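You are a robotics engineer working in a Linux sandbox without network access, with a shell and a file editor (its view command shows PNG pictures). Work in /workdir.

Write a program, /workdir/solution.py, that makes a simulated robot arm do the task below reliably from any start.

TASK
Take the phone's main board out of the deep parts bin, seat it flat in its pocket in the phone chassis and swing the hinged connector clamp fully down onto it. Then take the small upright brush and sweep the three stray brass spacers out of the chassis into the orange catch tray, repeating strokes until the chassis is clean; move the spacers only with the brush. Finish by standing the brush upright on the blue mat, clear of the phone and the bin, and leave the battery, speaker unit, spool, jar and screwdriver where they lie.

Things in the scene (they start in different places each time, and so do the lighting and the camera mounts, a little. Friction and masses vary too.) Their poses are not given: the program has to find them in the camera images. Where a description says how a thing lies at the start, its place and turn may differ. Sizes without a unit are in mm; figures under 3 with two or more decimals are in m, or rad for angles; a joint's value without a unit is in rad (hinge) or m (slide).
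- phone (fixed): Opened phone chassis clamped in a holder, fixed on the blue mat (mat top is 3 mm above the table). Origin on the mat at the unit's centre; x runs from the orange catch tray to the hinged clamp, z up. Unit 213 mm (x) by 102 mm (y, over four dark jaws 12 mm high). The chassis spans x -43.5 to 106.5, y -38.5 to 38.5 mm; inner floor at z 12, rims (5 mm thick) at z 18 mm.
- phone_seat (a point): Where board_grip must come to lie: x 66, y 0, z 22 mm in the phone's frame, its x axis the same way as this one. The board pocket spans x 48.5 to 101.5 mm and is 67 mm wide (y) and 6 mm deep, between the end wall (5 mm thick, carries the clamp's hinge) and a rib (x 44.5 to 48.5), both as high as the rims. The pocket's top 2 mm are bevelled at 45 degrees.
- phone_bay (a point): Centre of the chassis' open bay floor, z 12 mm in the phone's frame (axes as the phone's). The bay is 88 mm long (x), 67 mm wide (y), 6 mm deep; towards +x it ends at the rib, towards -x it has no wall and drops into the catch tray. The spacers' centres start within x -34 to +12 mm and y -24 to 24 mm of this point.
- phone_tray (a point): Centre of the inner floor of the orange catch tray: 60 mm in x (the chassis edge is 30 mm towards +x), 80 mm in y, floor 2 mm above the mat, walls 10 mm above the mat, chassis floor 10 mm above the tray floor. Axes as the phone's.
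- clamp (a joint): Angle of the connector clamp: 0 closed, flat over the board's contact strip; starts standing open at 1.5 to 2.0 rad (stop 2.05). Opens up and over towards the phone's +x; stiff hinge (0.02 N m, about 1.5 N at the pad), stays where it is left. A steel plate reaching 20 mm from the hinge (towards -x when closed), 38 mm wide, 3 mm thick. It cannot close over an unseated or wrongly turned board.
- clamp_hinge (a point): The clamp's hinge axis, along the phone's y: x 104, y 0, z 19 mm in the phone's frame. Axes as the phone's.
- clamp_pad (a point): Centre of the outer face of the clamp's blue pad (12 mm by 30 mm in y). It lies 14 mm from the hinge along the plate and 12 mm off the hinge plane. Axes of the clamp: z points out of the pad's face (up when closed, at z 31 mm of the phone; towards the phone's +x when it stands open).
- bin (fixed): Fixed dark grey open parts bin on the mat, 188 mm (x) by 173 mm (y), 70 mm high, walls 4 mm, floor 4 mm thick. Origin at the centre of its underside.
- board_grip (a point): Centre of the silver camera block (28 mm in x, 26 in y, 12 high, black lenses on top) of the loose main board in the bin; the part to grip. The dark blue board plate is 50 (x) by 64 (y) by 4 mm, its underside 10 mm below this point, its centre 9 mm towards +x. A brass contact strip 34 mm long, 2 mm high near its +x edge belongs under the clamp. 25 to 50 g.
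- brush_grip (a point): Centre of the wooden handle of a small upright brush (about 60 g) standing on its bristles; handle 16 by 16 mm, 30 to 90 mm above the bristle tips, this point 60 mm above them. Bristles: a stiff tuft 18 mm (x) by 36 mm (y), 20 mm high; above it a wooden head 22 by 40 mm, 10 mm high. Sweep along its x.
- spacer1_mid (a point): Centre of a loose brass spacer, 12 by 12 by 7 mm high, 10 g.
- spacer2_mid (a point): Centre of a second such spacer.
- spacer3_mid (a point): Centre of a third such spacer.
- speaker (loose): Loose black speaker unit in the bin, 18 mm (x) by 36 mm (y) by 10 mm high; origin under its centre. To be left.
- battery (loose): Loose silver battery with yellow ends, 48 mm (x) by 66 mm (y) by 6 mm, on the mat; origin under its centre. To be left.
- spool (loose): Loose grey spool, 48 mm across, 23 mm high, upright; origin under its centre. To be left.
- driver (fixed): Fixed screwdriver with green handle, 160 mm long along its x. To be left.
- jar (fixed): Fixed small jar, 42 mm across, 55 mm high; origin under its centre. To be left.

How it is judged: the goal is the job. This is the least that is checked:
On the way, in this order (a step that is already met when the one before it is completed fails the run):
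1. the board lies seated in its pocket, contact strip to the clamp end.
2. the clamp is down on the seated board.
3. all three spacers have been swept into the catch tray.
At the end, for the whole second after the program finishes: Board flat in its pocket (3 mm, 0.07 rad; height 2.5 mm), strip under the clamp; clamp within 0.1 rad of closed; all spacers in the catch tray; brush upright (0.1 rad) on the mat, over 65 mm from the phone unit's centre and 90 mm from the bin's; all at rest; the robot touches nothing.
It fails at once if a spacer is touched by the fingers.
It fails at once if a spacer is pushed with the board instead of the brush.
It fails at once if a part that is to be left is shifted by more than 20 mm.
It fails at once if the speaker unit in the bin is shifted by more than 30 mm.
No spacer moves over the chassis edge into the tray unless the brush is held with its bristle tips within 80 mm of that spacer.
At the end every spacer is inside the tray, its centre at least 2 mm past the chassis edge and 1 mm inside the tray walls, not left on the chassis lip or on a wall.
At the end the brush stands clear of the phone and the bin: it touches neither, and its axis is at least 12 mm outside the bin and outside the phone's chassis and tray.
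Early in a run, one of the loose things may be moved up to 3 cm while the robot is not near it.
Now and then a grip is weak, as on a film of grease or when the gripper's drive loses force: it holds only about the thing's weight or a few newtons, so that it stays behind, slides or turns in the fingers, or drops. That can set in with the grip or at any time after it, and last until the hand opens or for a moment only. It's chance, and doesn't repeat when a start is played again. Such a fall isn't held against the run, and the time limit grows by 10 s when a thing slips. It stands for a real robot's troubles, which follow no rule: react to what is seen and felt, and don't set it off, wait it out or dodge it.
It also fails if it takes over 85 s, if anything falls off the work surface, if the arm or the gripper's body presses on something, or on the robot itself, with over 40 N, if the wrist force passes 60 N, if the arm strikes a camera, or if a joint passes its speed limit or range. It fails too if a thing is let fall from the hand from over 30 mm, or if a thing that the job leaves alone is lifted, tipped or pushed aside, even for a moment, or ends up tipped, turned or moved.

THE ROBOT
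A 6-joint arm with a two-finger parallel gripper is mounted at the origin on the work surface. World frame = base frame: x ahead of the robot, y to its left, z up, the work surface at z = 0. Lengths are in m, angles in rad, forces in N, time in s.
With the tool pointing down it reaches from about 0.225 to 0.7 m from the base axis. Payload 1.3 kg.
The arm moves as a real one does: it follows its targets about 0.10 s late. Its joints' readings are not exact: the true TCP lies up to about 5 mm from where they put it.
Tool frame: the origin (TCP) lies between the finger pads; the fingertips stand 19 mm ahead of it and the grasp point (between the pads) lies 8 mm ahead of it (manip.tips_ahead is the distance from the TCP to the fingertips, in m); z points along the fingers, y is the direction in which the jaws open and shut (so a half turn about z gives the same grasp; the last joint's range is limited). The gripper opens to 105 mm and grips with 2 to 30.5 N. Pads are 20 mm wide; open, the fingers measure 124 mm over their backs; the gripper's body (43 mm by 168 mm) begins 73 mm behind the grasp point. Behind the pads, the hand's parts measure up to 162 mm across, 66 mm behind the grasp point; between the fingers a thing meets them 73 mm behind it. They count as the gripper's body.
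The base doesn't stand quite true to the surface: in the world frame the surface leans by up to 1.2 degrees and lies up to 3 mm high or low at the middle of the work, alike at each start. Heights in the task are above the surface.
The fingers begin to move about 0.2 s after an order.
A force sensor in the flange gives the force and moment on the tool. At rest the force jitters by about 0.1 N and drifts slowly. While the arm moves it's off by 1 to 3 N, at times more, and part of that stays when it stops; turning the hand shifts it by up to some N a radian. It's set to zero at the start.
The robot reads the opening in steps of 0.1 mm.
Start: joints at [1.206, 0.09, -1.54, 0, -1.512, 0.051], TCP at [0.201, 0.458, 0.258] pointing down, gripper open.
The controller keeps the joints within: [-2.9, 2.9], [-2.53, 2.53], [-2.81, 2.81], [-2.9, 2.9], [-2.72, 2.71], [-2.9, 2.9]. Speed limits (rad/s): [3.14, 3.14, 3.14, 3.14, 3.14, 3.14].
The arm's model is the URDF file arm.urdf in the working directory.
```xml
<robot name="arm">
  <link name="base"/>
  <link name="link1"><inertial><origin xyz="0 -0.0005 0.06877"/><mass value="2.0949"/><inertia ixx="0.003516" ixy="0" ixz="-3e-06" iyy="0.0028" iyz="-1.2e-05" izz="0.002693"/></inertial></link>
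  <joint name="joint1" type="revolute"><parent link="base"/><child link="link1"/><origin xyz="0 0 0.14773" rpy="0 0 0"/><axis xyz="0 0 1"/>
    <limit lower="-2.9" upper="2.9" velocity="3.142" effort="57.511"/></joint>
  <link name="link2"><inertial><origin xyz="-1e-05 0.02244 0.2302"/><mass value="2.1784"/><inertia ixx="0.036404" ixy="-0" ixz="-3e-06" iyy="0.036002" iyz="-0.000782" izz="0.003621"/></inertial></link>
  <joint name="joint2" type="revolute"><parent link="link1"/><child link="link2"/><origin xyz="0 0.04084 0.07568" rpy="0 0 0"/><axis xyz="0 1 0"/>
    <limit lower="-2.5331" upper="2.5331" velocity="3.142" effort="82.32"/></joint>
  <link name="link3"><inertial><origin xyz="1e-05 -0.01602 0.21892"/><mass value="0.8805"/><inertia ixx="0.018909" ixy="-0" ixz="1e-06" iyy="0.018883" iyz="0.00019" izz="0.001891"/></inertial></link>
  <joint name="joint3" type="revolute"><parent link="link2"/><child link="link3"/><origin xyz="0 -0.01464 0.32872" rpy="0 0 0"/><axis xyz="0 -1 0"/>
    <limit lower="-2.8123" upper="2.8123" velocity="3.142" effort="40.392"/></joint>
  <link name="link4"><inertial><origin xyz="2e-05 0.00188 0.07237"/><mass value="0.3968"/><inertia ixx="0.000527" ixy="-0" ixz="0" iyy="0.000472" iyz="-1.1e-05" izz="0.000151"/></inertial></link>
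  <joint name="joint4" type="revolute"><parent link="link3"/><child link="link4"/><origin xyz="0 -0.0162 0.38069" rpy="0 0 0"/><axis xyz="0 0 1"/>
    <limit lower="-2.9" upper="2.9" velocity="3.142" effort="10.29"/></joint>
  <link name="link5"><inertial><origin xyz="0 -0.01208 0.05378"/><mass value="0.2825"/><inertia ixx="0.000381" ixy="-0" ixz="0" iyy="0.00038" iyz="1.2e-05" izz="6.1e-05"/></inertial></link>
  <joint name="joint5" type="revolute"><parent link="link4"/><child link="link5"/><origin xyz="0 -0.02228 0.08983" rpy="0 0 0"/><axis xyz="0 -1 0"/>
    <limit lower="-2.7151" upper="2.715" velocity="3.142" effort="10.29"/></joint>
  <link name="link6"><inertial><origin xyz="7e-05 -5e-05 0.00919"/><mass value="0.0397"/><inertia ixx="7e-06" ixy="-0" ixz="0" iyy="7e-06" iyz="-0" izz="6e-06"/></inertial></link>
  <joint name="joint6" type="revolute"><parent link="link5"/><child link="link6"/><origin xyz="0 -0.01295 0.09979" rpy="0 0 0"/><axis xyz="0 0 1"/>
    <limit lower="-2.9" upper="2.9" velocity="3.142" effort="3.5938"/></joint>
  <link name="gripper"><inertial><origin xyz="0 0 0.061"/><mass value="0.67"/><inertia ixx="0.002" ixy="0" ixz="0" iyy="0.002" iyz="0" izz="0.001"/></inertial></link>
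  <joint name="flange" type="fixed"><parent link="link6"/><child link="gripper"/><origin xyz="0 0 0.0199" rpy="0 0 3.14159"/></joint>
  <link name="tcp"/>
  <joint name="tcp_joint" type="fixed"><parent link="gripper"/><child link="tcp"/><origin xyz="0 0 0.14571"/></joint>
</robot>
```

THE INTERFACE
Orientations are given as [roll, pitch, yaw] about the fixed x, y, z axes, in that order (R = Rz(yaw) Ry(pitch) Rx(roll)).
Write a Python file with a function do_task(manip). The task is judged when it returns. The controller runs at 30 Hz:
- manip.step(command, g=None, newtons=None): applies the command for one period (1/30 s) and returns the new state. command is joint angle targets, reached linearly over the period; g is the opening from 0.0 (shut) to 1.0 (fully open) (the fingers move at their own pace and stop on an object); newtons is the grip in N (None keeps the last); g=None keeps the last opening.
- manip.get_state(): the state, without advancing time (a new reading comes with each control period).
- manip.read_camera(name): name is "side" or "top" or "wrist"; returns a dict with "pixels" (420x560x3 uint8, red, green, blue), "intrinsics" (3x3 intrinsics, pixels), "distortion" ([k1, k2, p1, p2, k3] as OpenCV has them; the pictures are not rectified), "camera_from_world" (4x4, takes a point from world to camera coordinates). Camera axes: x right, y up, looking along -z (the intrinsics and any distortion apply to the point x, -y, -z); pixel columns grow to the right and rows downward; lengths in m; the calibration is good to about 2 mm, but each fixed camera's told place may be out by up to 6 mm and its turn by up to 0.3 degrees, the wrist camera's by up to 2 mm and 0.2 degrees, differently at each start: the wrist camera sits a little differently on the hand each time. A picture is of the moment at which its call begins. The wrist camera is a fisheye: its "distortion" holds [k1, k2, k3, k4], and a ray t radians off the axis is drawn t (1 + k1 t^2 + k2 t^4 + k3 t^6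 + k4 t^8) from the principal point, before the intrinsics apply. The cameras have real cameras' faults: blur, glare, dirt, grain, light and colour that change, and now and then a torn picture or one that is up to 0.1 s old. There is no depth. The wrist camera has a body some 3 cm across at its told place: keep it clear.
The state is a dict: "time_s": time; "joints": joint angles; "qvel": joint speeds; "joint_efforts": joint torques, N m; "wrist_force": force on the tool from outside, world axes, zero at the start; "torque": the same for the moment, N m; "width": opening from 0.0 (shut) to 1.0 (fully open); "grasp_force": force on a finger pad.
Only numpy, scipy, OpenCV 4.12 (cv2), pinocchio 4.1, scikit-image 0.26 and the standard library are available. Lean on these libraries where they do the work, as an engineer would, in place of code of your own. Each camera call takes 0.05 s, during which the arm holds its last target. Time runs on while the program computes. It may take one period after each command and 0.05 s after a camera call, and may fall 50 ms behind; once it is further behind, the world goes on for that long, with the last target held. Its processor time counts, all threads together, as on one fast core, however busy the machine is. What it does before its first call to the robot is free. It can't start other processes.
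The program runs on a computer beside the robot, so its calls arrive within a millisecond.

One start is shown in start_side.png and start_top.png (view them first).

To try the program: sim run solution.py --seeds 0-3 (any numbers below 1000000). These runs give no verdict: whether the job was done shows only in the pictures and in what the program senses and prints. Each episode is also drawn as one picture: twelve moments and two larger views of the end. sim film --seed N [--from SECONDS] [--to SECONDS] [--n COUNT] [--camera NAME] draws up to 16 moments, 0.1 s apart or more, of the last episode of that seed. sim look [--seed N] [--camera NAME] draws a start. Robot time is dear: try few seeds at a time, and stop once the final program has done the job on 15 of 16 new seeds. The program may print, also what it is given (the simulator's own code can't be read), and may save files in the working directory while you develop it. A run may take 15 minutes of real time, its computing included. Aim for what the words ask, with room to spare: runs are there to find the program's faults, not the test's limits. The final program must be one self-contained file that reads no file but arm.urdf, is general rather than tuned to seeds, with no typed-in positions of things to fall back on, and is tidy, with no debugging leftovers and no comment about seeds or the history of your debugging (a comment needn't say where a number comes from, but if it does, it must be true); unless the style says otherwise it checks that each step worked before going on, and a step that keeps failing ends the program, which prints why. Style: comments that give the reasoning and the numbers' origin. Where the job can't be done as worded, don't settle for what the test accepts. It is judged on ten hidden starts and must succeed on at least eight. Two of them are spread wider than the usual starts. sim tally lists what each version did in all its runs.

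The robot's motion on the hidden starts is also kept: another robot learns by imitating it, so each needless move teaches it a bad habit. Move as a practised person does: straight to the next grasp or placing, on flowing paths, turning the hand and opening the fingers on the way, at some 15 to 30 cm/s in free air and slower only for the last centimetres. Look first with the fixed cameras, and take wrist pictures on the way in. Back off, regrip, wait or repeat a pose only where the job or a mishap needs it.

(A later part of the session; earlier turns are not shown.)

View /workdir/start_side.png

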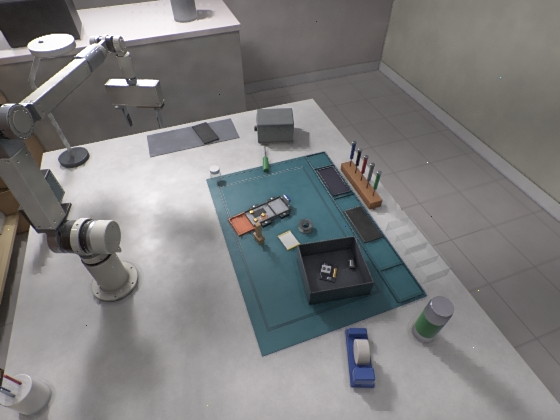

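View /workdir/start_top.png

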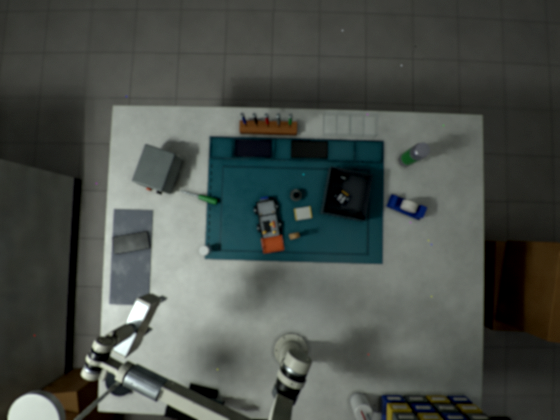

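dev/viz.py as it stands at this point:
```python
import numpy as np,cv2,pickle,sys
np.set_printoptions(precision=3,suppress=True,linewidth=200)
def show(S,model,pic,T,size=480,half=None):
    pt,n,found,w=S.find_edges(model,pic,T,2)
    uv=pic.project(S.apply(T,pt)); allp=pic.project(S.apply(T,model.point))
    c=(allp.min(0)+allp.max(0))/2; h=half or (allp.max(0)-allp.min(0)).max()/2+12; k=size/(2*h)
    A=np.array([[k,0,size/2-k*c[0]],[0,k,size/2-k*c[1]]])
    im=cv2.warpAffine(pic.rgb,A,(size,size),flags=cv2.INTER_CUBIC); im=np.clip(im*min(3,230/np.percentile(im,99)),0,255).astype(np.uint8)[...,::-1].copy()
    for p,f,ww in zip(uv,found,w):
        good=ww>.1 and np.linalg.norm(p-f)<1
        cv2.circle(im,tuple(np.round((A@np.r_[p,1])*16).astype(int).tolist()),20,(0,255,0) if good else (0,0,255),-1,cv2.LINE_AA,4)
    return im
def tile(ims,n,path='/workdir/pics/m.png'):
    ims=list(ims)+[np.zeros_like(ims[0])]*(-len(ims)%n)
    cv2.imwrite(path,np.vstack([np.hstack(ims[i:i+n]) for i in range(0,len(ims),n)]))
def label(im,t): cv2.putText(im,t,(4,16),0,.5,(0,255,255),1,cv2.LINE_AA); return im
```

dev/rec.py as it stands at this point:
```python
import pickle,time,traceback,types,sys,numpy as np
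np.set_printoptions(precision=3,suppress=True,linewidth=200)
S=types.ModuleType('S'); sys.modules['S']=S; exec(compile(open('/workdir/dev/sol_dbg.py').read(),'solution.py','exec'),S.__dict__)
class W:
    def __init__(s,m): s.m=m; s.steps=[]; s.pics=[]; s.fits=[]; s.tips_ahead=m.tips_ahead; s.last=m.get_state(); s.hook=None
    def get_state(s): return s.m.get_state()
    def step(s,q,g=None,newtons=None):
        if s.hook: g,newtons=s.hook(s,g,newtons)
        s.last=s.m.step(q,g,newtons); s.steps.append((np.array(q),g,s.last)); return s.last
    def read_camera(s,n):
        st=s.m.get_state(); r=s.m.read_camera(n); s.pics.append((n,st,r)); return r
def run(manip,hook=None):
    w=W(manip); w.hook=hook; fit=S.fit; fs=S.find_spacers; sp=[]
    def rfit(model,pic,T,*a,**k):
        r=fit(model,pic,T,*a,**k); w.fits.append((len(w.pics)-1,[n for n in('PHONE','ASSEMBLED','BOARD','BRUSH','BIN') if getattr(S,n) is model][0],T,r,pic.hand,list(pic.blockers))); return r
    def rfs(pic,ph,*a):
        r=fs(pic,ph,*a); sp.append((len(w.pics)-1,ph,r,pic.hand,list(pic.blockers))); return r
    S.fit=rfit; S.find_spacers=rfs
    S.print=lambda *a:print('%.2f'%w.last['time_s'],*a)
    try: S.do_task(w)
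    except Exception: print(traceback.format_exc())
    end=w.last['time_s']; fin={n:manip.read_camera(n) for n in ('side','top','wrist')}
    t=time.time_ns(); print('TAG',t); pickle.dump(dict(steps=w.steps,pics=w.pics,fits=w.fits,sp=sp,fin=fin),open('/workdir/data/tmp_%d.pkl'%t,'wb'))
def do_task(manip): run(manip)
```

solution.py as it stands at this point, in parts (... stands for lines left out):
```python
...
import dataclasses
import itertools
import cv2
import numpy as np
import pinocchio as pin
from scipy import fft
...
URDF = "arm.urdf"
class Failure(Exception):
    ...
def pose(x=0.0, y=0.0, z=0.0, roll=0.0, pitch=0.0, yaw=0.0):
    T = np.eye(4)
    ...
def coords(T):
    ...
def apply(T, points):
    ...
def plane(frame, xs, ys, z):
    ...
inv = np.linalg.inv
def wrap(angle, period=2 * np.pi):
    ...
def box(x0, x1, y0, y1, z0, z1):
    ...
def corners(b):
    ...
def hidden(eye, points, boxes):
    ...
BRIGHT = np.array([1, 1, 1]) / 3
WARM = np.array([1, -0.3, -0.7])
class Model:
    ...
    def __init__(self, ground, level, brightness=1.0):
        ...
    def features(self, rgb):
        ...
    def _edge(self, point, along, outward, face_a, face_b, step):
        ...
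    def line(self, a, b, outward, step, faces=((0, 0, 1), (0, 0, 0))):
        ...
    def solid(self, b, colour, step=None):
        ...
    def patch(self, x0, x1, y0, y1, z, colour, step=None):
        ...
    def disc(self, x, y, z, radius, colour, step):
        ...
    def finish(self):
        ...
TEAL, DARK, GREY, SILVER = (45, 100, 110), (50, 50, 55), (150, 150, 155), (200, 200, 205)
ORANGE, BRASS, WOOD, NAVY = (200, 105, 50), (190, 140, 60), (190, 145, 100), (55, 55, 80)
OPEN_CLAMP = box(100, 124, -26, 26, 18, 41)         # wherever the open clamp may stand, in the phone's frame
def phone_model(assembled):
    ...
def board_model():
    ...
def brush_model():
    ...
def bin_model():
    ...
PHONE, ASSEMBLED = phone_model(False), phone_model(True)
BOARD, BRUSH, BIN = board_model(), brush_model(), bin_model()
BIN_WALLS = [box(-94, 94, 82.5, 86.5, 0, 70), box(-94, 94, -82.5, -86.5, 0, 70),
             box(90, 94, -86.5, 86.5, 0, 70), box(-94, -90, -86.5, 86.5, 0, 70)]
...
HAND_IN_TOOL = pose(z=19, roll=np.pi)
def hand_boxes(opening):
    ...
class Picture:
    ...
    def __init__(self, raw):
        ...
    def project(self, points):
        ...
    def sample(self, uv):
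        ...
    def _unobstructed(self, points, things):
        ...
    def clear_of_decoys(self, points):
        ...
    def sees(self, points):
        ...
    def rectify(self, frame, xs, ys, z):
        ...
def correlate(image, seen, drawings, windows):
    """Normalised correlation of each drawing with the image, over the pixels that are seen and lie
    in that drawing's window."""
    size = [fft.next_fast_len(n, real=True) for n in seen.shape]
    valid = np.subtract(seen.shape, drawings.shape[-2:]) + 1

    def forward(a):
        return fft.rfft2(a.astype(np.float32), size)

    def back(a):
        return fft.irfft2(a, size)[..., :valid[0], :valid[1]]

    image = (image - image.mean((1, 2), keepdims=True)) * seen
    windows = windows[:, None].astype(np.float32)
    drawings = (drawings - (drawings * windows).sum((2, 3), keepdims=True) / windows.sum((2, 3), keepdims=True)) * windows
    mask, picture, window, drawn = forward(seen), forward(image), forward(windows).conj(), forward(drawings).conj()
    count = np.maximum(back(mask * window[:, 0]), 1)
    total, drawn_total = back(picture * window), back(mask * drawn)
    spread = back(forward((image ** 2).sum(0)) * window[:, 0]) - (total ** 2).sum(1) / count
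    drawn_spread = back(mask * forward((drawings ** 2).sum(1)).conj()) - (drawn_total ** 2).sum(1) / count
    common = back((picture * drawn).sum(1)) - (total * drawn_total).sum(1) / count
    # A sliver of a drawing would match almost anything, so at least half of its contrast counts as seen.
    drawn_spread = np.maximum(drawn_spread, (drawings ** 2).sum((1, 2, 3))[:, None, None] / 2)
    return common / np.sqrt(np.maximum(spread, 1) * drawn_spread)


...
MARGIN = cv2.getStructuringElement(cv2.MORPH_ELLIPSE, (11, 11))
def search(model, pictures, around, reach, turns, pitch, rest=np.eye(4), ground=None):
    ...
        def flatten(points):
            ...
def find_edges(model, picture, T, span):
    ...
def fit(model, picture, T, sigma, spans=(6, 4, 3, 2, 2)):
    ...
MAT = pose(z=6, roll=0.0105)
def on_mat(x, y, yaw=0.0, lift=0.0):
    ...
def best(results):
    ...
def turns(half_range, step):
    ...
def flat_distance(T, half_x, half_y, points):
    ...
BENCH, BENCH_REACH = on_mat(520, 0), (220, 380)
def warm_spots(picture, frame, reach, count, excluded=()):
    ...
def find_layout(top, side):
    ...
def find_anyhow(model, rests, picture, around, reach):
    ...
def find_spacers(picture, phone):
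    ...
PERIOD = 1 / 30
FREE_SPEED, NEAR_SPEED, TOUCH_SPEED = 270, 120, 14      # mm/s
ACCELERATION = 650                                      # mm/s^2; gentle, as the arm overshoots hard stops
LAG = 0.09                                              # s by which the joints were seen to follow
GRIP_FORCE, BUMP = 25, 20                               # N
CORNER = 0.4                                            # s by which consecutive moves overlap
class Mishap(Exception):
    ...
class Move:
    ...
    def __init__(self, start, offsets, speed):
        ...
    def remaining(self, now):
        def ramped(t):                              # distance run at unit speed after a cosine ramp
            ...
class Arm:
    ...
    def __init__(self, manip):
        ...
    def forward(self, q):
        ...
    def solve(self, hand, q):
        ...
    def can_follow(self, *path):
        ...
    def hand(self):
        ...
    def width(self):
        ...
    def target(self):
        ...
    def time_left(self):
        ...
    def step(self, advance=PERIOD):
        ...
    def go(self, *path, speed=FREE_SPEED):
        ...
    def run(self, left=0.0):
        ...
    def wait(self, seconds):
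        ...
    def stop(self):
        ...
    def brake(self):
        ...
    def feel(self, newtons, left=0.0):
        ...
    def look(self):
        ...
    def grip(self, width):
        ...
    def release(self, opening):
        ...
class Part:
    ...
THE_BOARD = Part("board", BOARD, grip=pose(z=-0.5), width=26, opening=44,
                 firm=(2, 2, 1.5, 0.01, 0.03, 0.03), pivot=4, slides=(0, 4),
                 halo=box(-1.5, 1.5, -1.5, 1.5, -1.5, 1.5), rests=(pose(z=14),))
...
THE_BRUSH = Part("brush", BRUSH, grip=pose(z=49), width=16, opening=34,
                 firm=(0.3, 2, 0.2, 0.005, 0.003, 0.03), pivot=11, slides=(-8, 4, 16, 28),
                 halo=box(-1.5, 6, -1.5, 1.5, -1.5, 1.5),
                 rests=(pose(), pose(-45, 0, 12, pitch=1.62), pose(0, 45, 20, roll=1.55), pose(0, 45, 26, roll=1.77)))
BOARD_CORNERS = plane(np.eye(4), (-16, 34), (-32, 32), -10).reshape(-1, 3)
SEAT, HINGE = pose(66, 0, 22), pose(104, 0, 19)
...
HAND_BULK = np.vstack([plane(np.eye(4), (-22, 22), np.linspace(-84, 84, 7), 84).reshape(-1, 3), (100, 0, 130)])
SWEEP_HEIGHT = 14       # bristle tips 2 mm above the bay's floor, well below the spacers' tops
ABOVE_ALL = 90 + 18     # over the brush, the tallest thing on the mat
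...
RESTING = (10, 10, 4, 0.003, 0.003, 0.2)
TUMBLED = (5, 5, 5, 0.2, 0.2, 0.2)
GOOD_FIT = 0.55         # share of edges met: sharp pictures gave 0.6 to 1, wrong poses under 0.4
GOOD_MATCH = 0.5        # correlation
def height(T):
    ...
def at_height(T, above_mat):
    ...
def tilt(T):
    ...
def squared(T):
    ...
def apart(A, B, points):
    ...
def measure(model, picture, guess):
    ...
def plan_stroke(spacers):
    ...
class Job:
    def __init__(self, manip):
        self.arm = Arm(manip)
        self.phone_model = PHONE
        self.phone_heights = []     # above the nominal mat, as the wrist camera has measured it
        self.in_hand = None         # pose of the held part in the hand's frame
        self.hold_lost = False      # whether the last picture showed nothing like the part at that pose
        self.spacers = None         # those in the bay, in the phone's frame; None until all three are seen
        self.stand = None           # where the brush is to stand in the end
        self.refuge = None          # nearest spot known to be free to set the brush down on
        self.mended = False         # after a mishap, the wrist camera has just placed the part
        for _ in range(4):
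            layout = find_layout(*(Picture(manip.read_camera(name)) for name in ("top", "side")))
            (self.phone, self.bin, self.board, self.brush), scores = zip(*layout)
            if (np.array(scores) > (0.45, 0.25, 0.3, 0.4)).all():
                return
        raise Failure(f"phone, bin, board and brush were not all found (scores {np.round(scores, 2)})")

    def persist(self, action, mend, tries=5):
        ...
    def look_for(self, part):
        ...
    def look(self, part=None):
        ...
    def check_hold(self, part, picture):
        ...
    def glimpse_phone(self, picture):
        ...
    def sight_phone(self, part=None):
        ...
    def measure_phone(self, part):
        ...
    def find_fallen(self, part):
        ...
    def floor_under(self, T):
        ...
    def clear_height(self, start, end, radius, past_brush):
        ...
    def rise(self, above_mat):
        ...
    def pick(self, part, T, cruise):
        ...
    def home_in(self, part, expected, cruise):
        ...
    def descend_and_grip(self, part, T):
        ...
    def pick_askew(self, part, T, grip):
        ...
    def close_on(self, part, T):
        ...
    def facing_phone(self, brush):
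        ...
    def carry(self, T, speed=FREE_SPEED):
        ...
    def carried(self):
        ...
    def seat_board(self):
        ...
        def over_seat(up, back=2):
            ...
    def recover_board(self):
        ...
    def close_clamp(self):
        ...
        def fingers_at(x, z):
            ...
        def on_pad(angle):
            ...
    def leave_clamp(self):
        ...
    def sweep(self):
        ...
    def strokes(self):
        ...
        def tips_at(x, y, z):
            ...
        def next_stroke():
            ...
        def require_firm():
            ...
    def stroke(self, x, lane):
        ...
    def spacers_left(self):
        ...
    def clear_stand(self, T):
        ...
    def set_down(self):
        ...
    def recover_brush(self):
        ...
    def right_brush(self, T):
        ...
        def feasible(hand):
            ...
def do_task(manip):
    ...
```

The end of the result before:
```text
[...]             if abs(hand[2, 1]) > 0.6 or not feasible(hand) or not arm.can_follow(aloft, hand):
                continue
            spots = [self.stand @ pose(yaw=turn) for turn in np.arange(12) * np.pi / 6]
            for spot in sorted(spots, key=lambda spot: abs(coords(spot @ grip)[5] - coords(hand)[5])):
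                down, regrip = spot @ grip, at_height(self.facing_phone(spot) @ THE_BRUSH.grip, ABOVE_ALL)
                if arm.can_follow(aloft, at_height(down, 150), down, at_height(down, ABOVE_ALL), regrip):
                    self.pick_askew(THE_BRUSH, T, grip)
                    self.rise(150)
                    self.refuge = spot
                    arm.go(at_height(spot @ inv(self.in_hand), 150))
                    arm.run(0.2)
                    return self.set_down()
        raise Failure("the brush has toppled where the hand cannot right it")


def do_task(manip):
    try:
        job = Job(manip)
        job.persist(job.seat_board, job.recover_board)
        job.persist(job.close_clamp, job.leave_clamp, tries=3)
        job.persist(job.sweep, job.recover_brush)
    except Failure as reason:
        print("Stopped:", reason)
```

```bash
cd /workdir && python3 - <<'E'
for f in('solution.py','dev/sol_dbg.py'):
    s=open(f).read()
    if f=='solution.py':
        i=s.index("def wrap("); s=s[:i]+s[s.index("def box("):]
    a="    drawings = (drawings - (drawings * windows).sum((2, 3), keepdims=True) / windows.sum((2, 3), keepdims=True)) * windows\n"
    assert a in s
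    s=s.replace(a,"    mean = (drawings * windows).sum((2, 3), keepdims=True) / windows.sum((2, 3), keepdims=True)\n    drawings = (drawings - mean) * windows\n")
    s=s.replace("        self.mended = False         # after a mishap, the wrist camera has just placed the part","        self.mended = False         # whether this is a retry, for which the wrist camera has placed the part")
    open(f,'w').write(s)
E
sed -n '268,345p' solution.py; sim run solution.py --seeds 100-103
```

```text

    def rectify(self, frame, xs, ys, z):
        """The picture as it lies on the plane at height z of frame, indexed [x, y]."""
        return self.sample(self.project(plane(frame, xs, ys, z)))


def correlate(image, seen, drawings, windows):
    """Normalised correlation of each drawing with the image, over the pixels that are seen and lie
    in that drawing's window."""
    size = [fft.next_fast_len(n, real=True) for n in seen.shape]
    valid = np.subtract(seen.shape, drawings.shape[-2:]) + 1

    def forward(a):
        return fft.rfft2(a.astype(np.float32), size)

    def back(a):
        return fft.irfft2(a, size)[..., :valid[0], :valid[1]]

    image = (image - image.mean((1, 2), keepdims=True)) * seen
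    windows = windows[:, None].astype(np.float32)
    mean = (drawings * windows).sum((2, 3), keepdims=True) / windows.sum((2, 3), keepdims=True)
    drawings = (drawings - mean) * windows
    mask, picture, window, drawn = forward(seen), forward(image), forward(windows).conj(), forward(drawings).conj()
    count = np.maximum(back(mask * window[:, 0]), 1)
    total, drawn_total = back(picture * window), back(mask * drawn)
    spread = back(forward((image ** 2).sum(0)) * window[:, 0]) - (total ** 2).sum(1) / count
    drawn_spread = back(mask * forward((drawings ** 2).sum(1)).conj()) - (drawn_total ** 2).sum(1) / count
    common = back((picture * drawn).sum(1)) - (total * drawn_total).sum(1) / count
    # A sliver of a drawing would match almost anything, so at least half of its contrast counts as seen.
    drawn_spread = np.maximum(drawn_spread, (drawings ** 2).sum((1, 2, 3))[:, None, None] / 2)
    return common / np.sqrt(np.maximum(spread, 1) * drawn_spread)


# Only a narrow band of ground around a part is compared, so that a bright neighbour does not spoil the match.
MARGIN = cv2.getStructuringElement(cv2.MORPH_ELLIPSE, (11, 11))


def search(model, pictures, around, reach, turns, pitch, rest=np.eye(4), ground=None):
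    """Correlate a drawing of the model, lying as rest says, with the rectified pictures: at every place
    within reach of the pose around and at every turn about its z. Returns the best pose and its score."""
    steps = np.broadcast_to(np.ceil(np.divide(reach, pitch)).astype(int), 2)
    level = apply(rest, (0, 0, model.level))[2]
    scores = 0
    for picture in pictures:
        eye = apply(inv(around), picture.eye)

        def flatten(points):
            """Where points fall on the rectified plane, in its pixels."""
            return (eye + (points - eye) * ((level - eye[2]) / (points[:, 2:] - eye[2])))[:, :2] / pitch

        shapes = [[flatten(apply(T, p)) for p, _ in model.paint] for T in (pose(yaw=turn) @ rest for turn in turns)]
        extent = np.vstack([p for shape in shapes for p in shape])
        lo, hi = np.floor(extent.min(0)).astype(int) - 3, np.ceil(extent.max(0)).astype(int) + 4
        drawings, windows = [], []
        for shape in shapes:
            drawing = np.full((*(hi - lo), 3), ground or model.ground, np.uint8)
            window = np.zeros(hi - lo, np.uint8)
            for points, (_, colour) in zip(shape, model.paint):
                hull = cv2.convexHull(((points - lo)[:, ::-1] * 16).astype(np.int32))
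                cv2.fillConvexPoly(drawing, hull, colour, cv2.LINE_8, 4)
                cv2.fillConvexPoly(window, hull, 1, cv2.LINE_8, 4)
            drawings.append(model.features(cv2.GaussianBlur(drawing, (0, 0), 1.0)))
            windows.append(cv2.dilate(window, MARGIN))
        xs, ys = (np.arange(lo[k] - steps[k], hi[k] + steps[k]) * pitch for k in (0, 1))
        seen = picture.sees(plane(around, xs[::3] + pitch, ys[::3] + pitch, level).reshape(-1, 3))
        seen = seen.reshape(len(xs[::3]), -1).repeat(3, 0).repeat(3, 1)[:len(xs), :len(ys)]
        image = model.features(picture.rectify(around, xs, ys, level))
        match = correlate(image, seen, np.array(drawings), np.array(windows))
        if len(pictures) > 1:                       # the two fixed cameras may disagree by some 10 mm
            match = np.array([0.8 * cv2.dilate(m, np.ones((3, 3))) + 0.2 * m for m in match])
        scores = scores + match / len(pictures)
    top = np.unravel_index(np.argmax(scores), scores.shape)
    peak = np.array(top, float)
    for axis, unit in enumerate(np.eye(3, dtype=int)):          # a parabola gives the peak between the steps
        if 0 < top[axis] < scores.shape[axis] - 1:
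            before, after = scores[tuple(top - unit)], scores[tuple(top + unit)]
            peak[axis] += 0.5 * (after - before) / max(2 * scores[top] - before - after, 1e-6)
    turn = np.interp(peak[0], np.arange(len(turns)), turns)
seed 100: ran (22.27 s, 0.1 s of it while the program computed)
  peaks (forces smoothed over 0.04 s; joint_speed as a share of its limit): {'wrist_N': 9.85, 'joint_speed': 0.31}
seed 101: ran (23.33 s, 0.1 s of it while the program computed)
  peaks (forces smoothed over 0.04 s; joint_speed as a share of its limit): {'wrist_N': 9.81, 'joint_speed': 0.54}
seed 102: ran (22.1 s, 0.1 s of it while the program computed)
  peaks (forces smoothed over 0.04 s; joint_speed as a share of its limit): {'wrist_N': 6.51, 'joint_speed': 0.48}
seed 103: ran (21.77 s, 0.3 s of it while the program computed)
  peaks (forces smoothed over 0.04 s; joint_speed as a share of its limit): {'wrist_N': 7.71, 'joint_speed': 0.33}
seed 100 drawn, picture: /workdir/pics/film_127_100.png
seed 101 drawn, picture: /workdir/pics/film_127_101.png
seed 102 drawn, picture: /workdir/pics/film_127_102.png
seed 103 drawn, picture: /workdir/pics/film_127_103.png
4 run
```

View /workdir/pics/film_127_100.png

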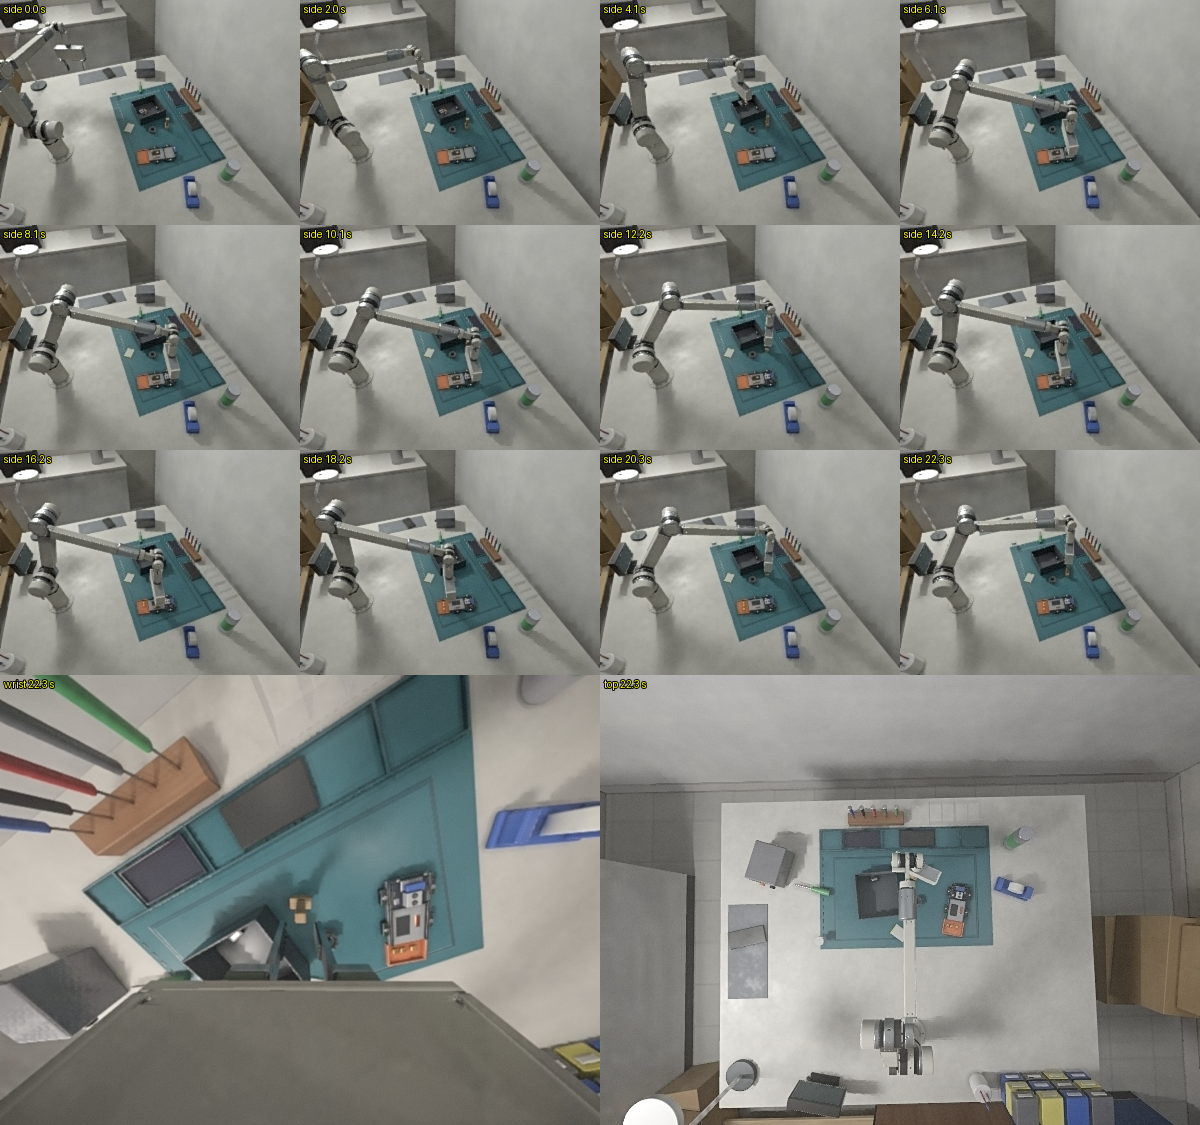

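```bash
cd /workdir && sim run solution.py --seeds 104-109 | grep -v drawn; cat > dev/ends.py <<'E'
import sys,glob,cv2,numpy as np,os
sys.path.insert(0,'dev'); from viz import tile,label
ims=[]
for s in sys.argv[1:]:
    f=max(glob.glob(f'pics/film_*_{s}.png'),key=os.path.getmtime); im=cv2.imread(f)[675:]
    row=[]
    for v,h,name in((im[:,:600],75,'w'),(im[:,600:],48,'t')):
        x=v.astype(np.float32); o=cv2.GaussianBlur(((x[...,2]>1.5*x[...,1])&(x[...,1]>x[...,0])&(x[...,2]>130)).astype(np.float32),(0,0),5)
        teal=cv2.GaussianBlur(((x[...,0]>1.4*x[...,2])&(x[...,1]>1.4*x[...,2])).astype(np.float32),(0,0),25)
        i,j=np.unravel_index((o*teal).argmax(),o.shape); i-=h*.4
        A=np.array([[150/h,0,150-150/h*j],[0,150/h,150-150/h*i]]); row.append(cv2.warpAffine(v,A,(300,300),flags=cv2.INTER_CUBIC))
    row.append(cv2.resize(im[160:310,225:375],(300,300),interpolation=cv2.INTER_CUBIC))
    ims.append(label(np.hstack(row),s))
tile(ims,2)
E
python3 dev/ends.py 100 101 102 103 104 105 106 107 108 109
```

View /workdir/pics/m.png

```text
seed 104: ran (22.83 s, 0.1 s of it while the program computed)
  peaks (forces smoothed over 0.04 s; joint_speed as a share of its limit): {'wrist_N': 9.37, 'joint_speed': 0.31}
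seed 105: ran (24.74 s, 0.39 s of it while the program computed)
  peaks (forces smoothed over 0.04 s; joint_speed as a share of its limit): {'wrist_N': 8.95, 'joint_speed': 0.35}
  printed:
    seat_board, try 1: it left the fingers
seed 106: ran (22.61 s, 0.11 s of it while the program computed)
  peaks (forces smoothed over 0.04 s; joint_speed as a share of its limit): {'wrist_N': 9.82, 'joint_speed': 0.38}
seed 107: ran (24.93 s, 0.08 s of it while the program computed)
  peaks (forces smoothed over 0.04 s; joint_speed as a share of its limit): {'wrist_N': 9.98, 'joint_speed': 0.63}
seed 108: ran (22.05 s, 0.08 s of it while the program computed)
  peaks (forces smoothed over 0.04 s; joint_speed as a share of its limit): {'wrist_N': 6.05, 'joint_speed': 0.39}
seed 109: ran (23.84 s, 0.11 s of it while the program computed)
  peaks (forces smoothed over 0.04 s; joint_speed as a share of its limit): {'wrist_N': 8.77, 'joint_speed': 0.32}
6 run
```

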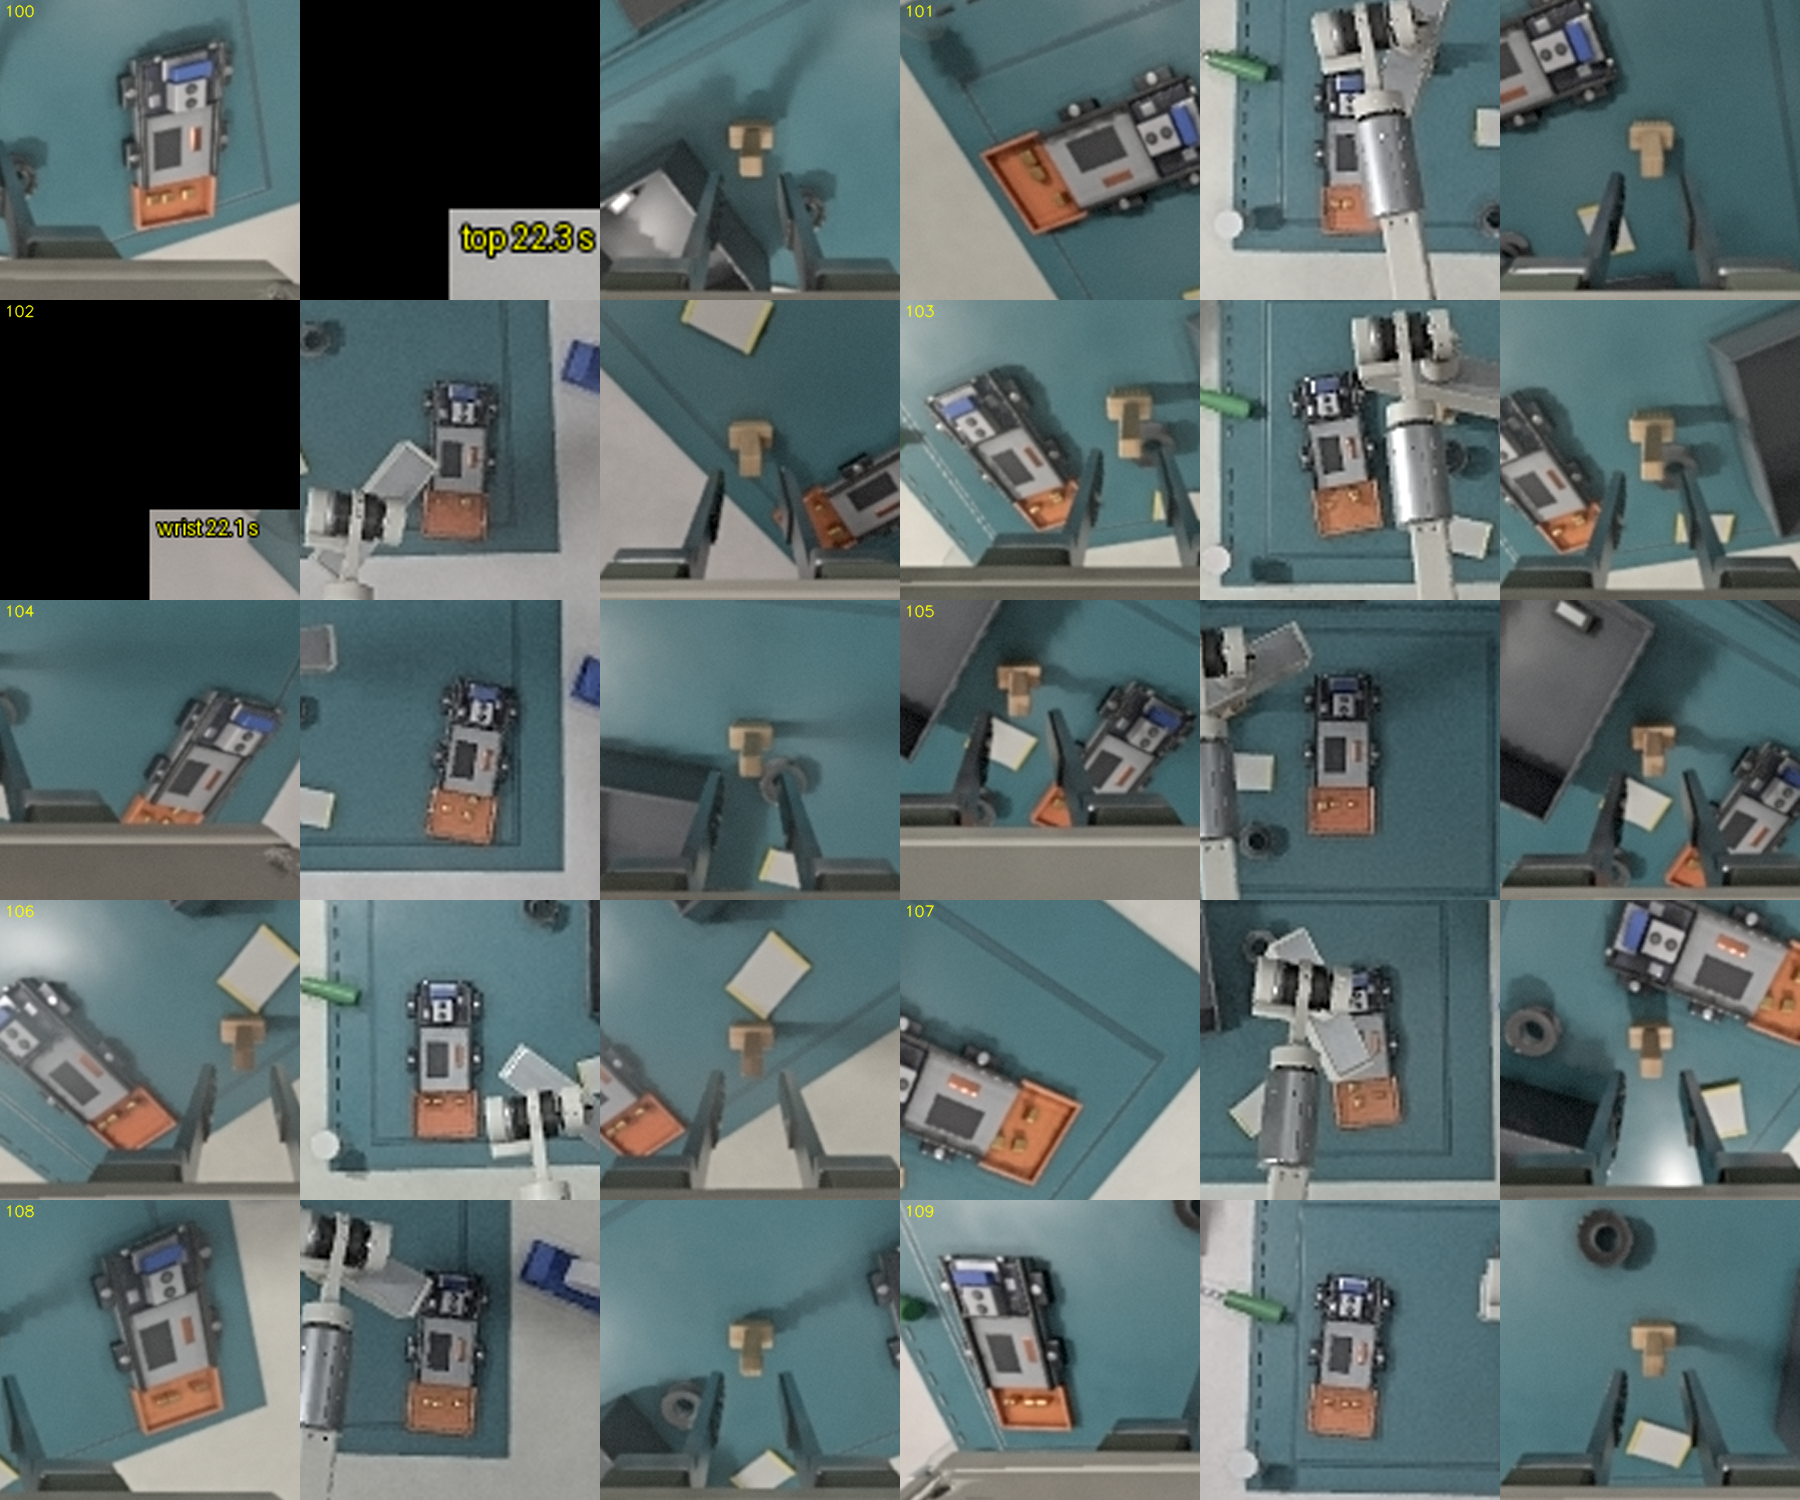

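```bash
cd /workdir && sim run solution.py --seeds 110-115 | grep -v drawn; python3 dev/ends.py 110 111 112 113 114 115; sim tally | tail -8
```

View /workdir/pics/m.png

```text
seed 110: ran (22.59 s, 0.09 s of it while the program computed)
  peaks (forces smoothed over 0.04 s; joint_speed as a share of its limit): {'wrist_N': 10.44, 'joint_speed': 0.32}
seed 111: ran (22.07 s, 0.1 s of it while the program computed)
  peaks (forces smoothed over 0.04 s; joint_speed as a share of its limit): {'wrist_N': 11.42, 'joint_speed': 0.39}
seed 112: ran (21.73 s, 0.1 s of it while the program computed)
  peaks (forces smoothed over 0.04 s; joint_speed as a share of its limit): {'wrist_N': 10.13, 'joint_speed': 0.29}
seed 113: ran (19.26 s, 0.33 s of it while the program computed)
  peaks (forces smoothed over 0.04 s; joint_speed as a share of its limit): {'wrist_N': 11.99, 'joint_speed': 0.43}
seed 114: ran (26.35 s, 0.25 s of it while the program computed)
  peaks (forces smoothed over 0.04 s; joint_speed as a share of its limit): {'wrist_N': 7.99, 'joint_speed': 0.33}
seed 115: ran (23.0 s, 0.08 s of it while the program computed)
  peaks (forces smoothed over 0.04 s; joint_speed as a share of its limit): {'wrist_N': 8.89, 'joint_speed': 0.33}
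6 run
version 3, dev/survey.py: 2 runs, on seeds 0-1; peak wrist force 1 N, highest fall 0 mm, largest shift of a thing to be left alone 0 mm
version 4, dev/snap.py: 64 runs, on seeds 0-23,36-75; peak wrist force 0 N, highest fall 0 mm, largest shift of a thing to be left alone 0 mm
version 5, dev/rec.py: 2 runs, on seeds 0-1; peak wrist force 8 N, highest fall 2 mm, largest shift of a thing to be left alone 0 mm
version 6, dev/rec.py: 4 runs, on seeds 0-3; peak wrist force 10 N, highest fall 2 mm, largest shift of a thing to be left alone 0 mm
version 7, dev/rec.py: 18 runs, on seeds 4-17; peak wrist force 14 N, highest fall 8 mm, largest shift of a thing to be left alone 0 mm
version 8, dev/inj.py: 10 runs, on seeds 18-23,33; peak wrist force 24 N, highest fall 62 mm, largest shift of a thing to be left alone 0 mm
version 9, dev/rec.py: 19 runs, on seeds 21-35,66; peak wrist force 30 N, highest fall 2 mm, largest shift of a thing to be left alone 0 mm
version 10, solution.py as it stands: 16 runs, on seeds 100-115; peak wrist force 12 N, highest fall 2 mm, largest shift of a thing to be left alone 0 mm
```

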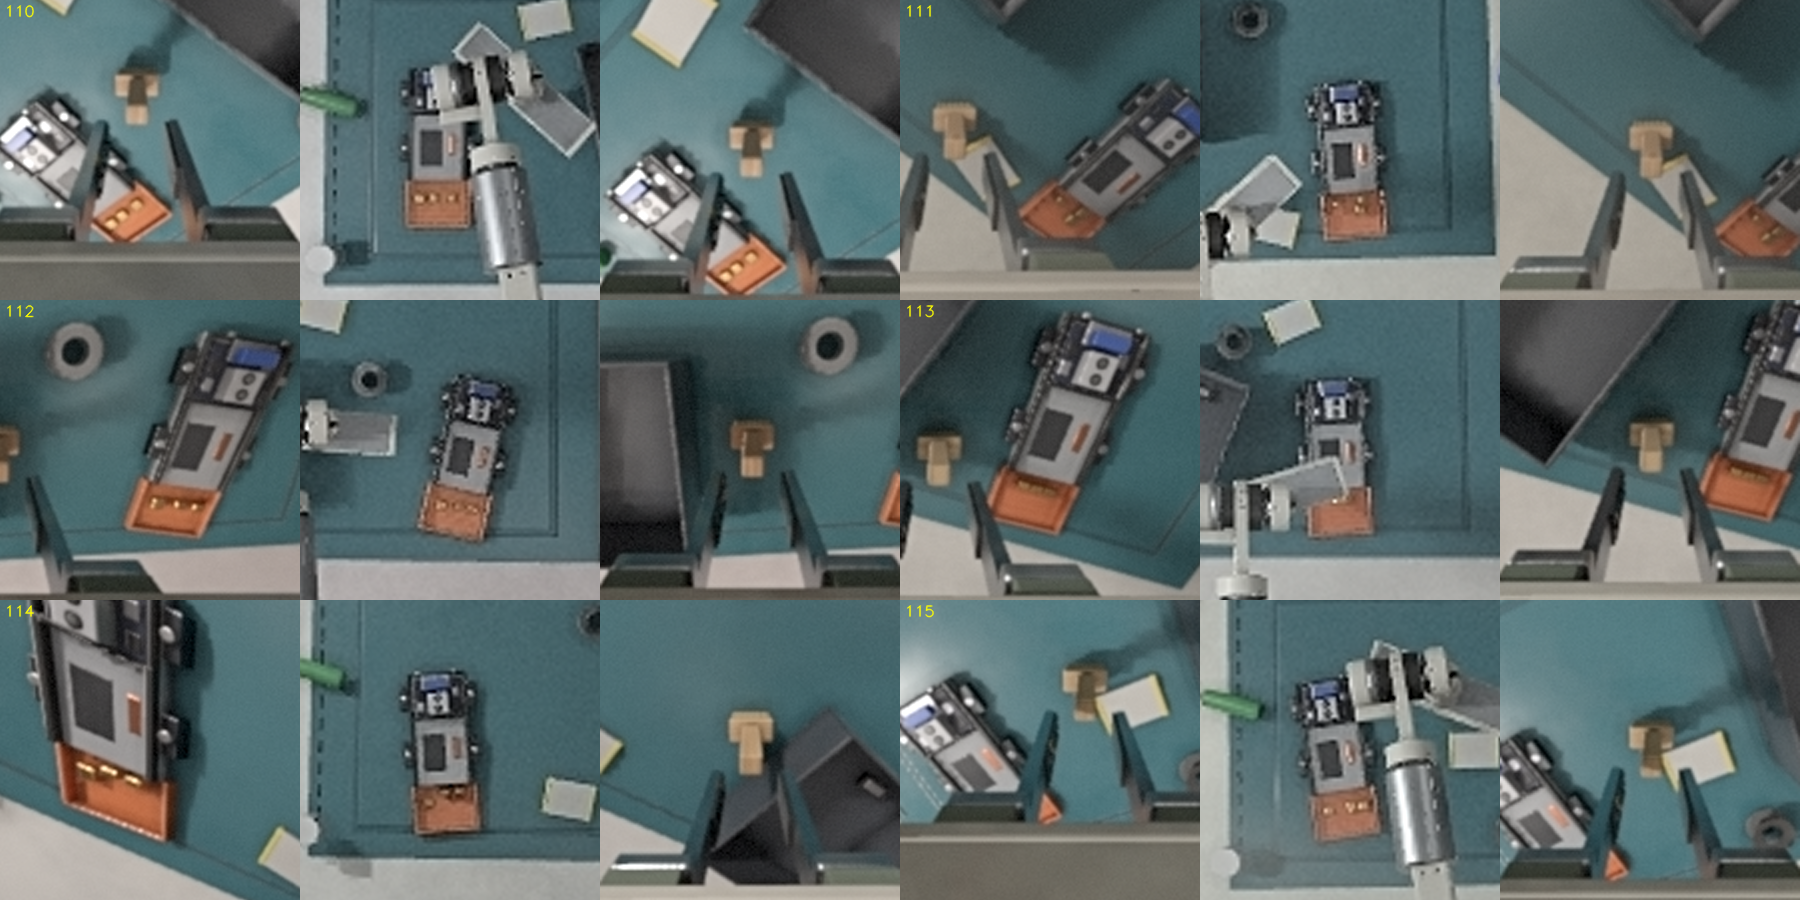

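```bash
cd /workdir && grep -niE "seed|debug|todo|open\(|pickle" solution.py; grep -c "" solution.py; grep -n "^import\|^from" solution.py; sim tally | tail -1
```

```text
1314
7:import dataclasses
8:import itertools
10:import cv2
11:import numpy as np
12:import pinocchio as pin
13:from scipy import fft
version 10, solution.py as it stands: 16 runs, on seeds 100-115; peak wrist force 12 N, highest fall 2 mm, largest shift of a thing to be left alone 0 mm
```

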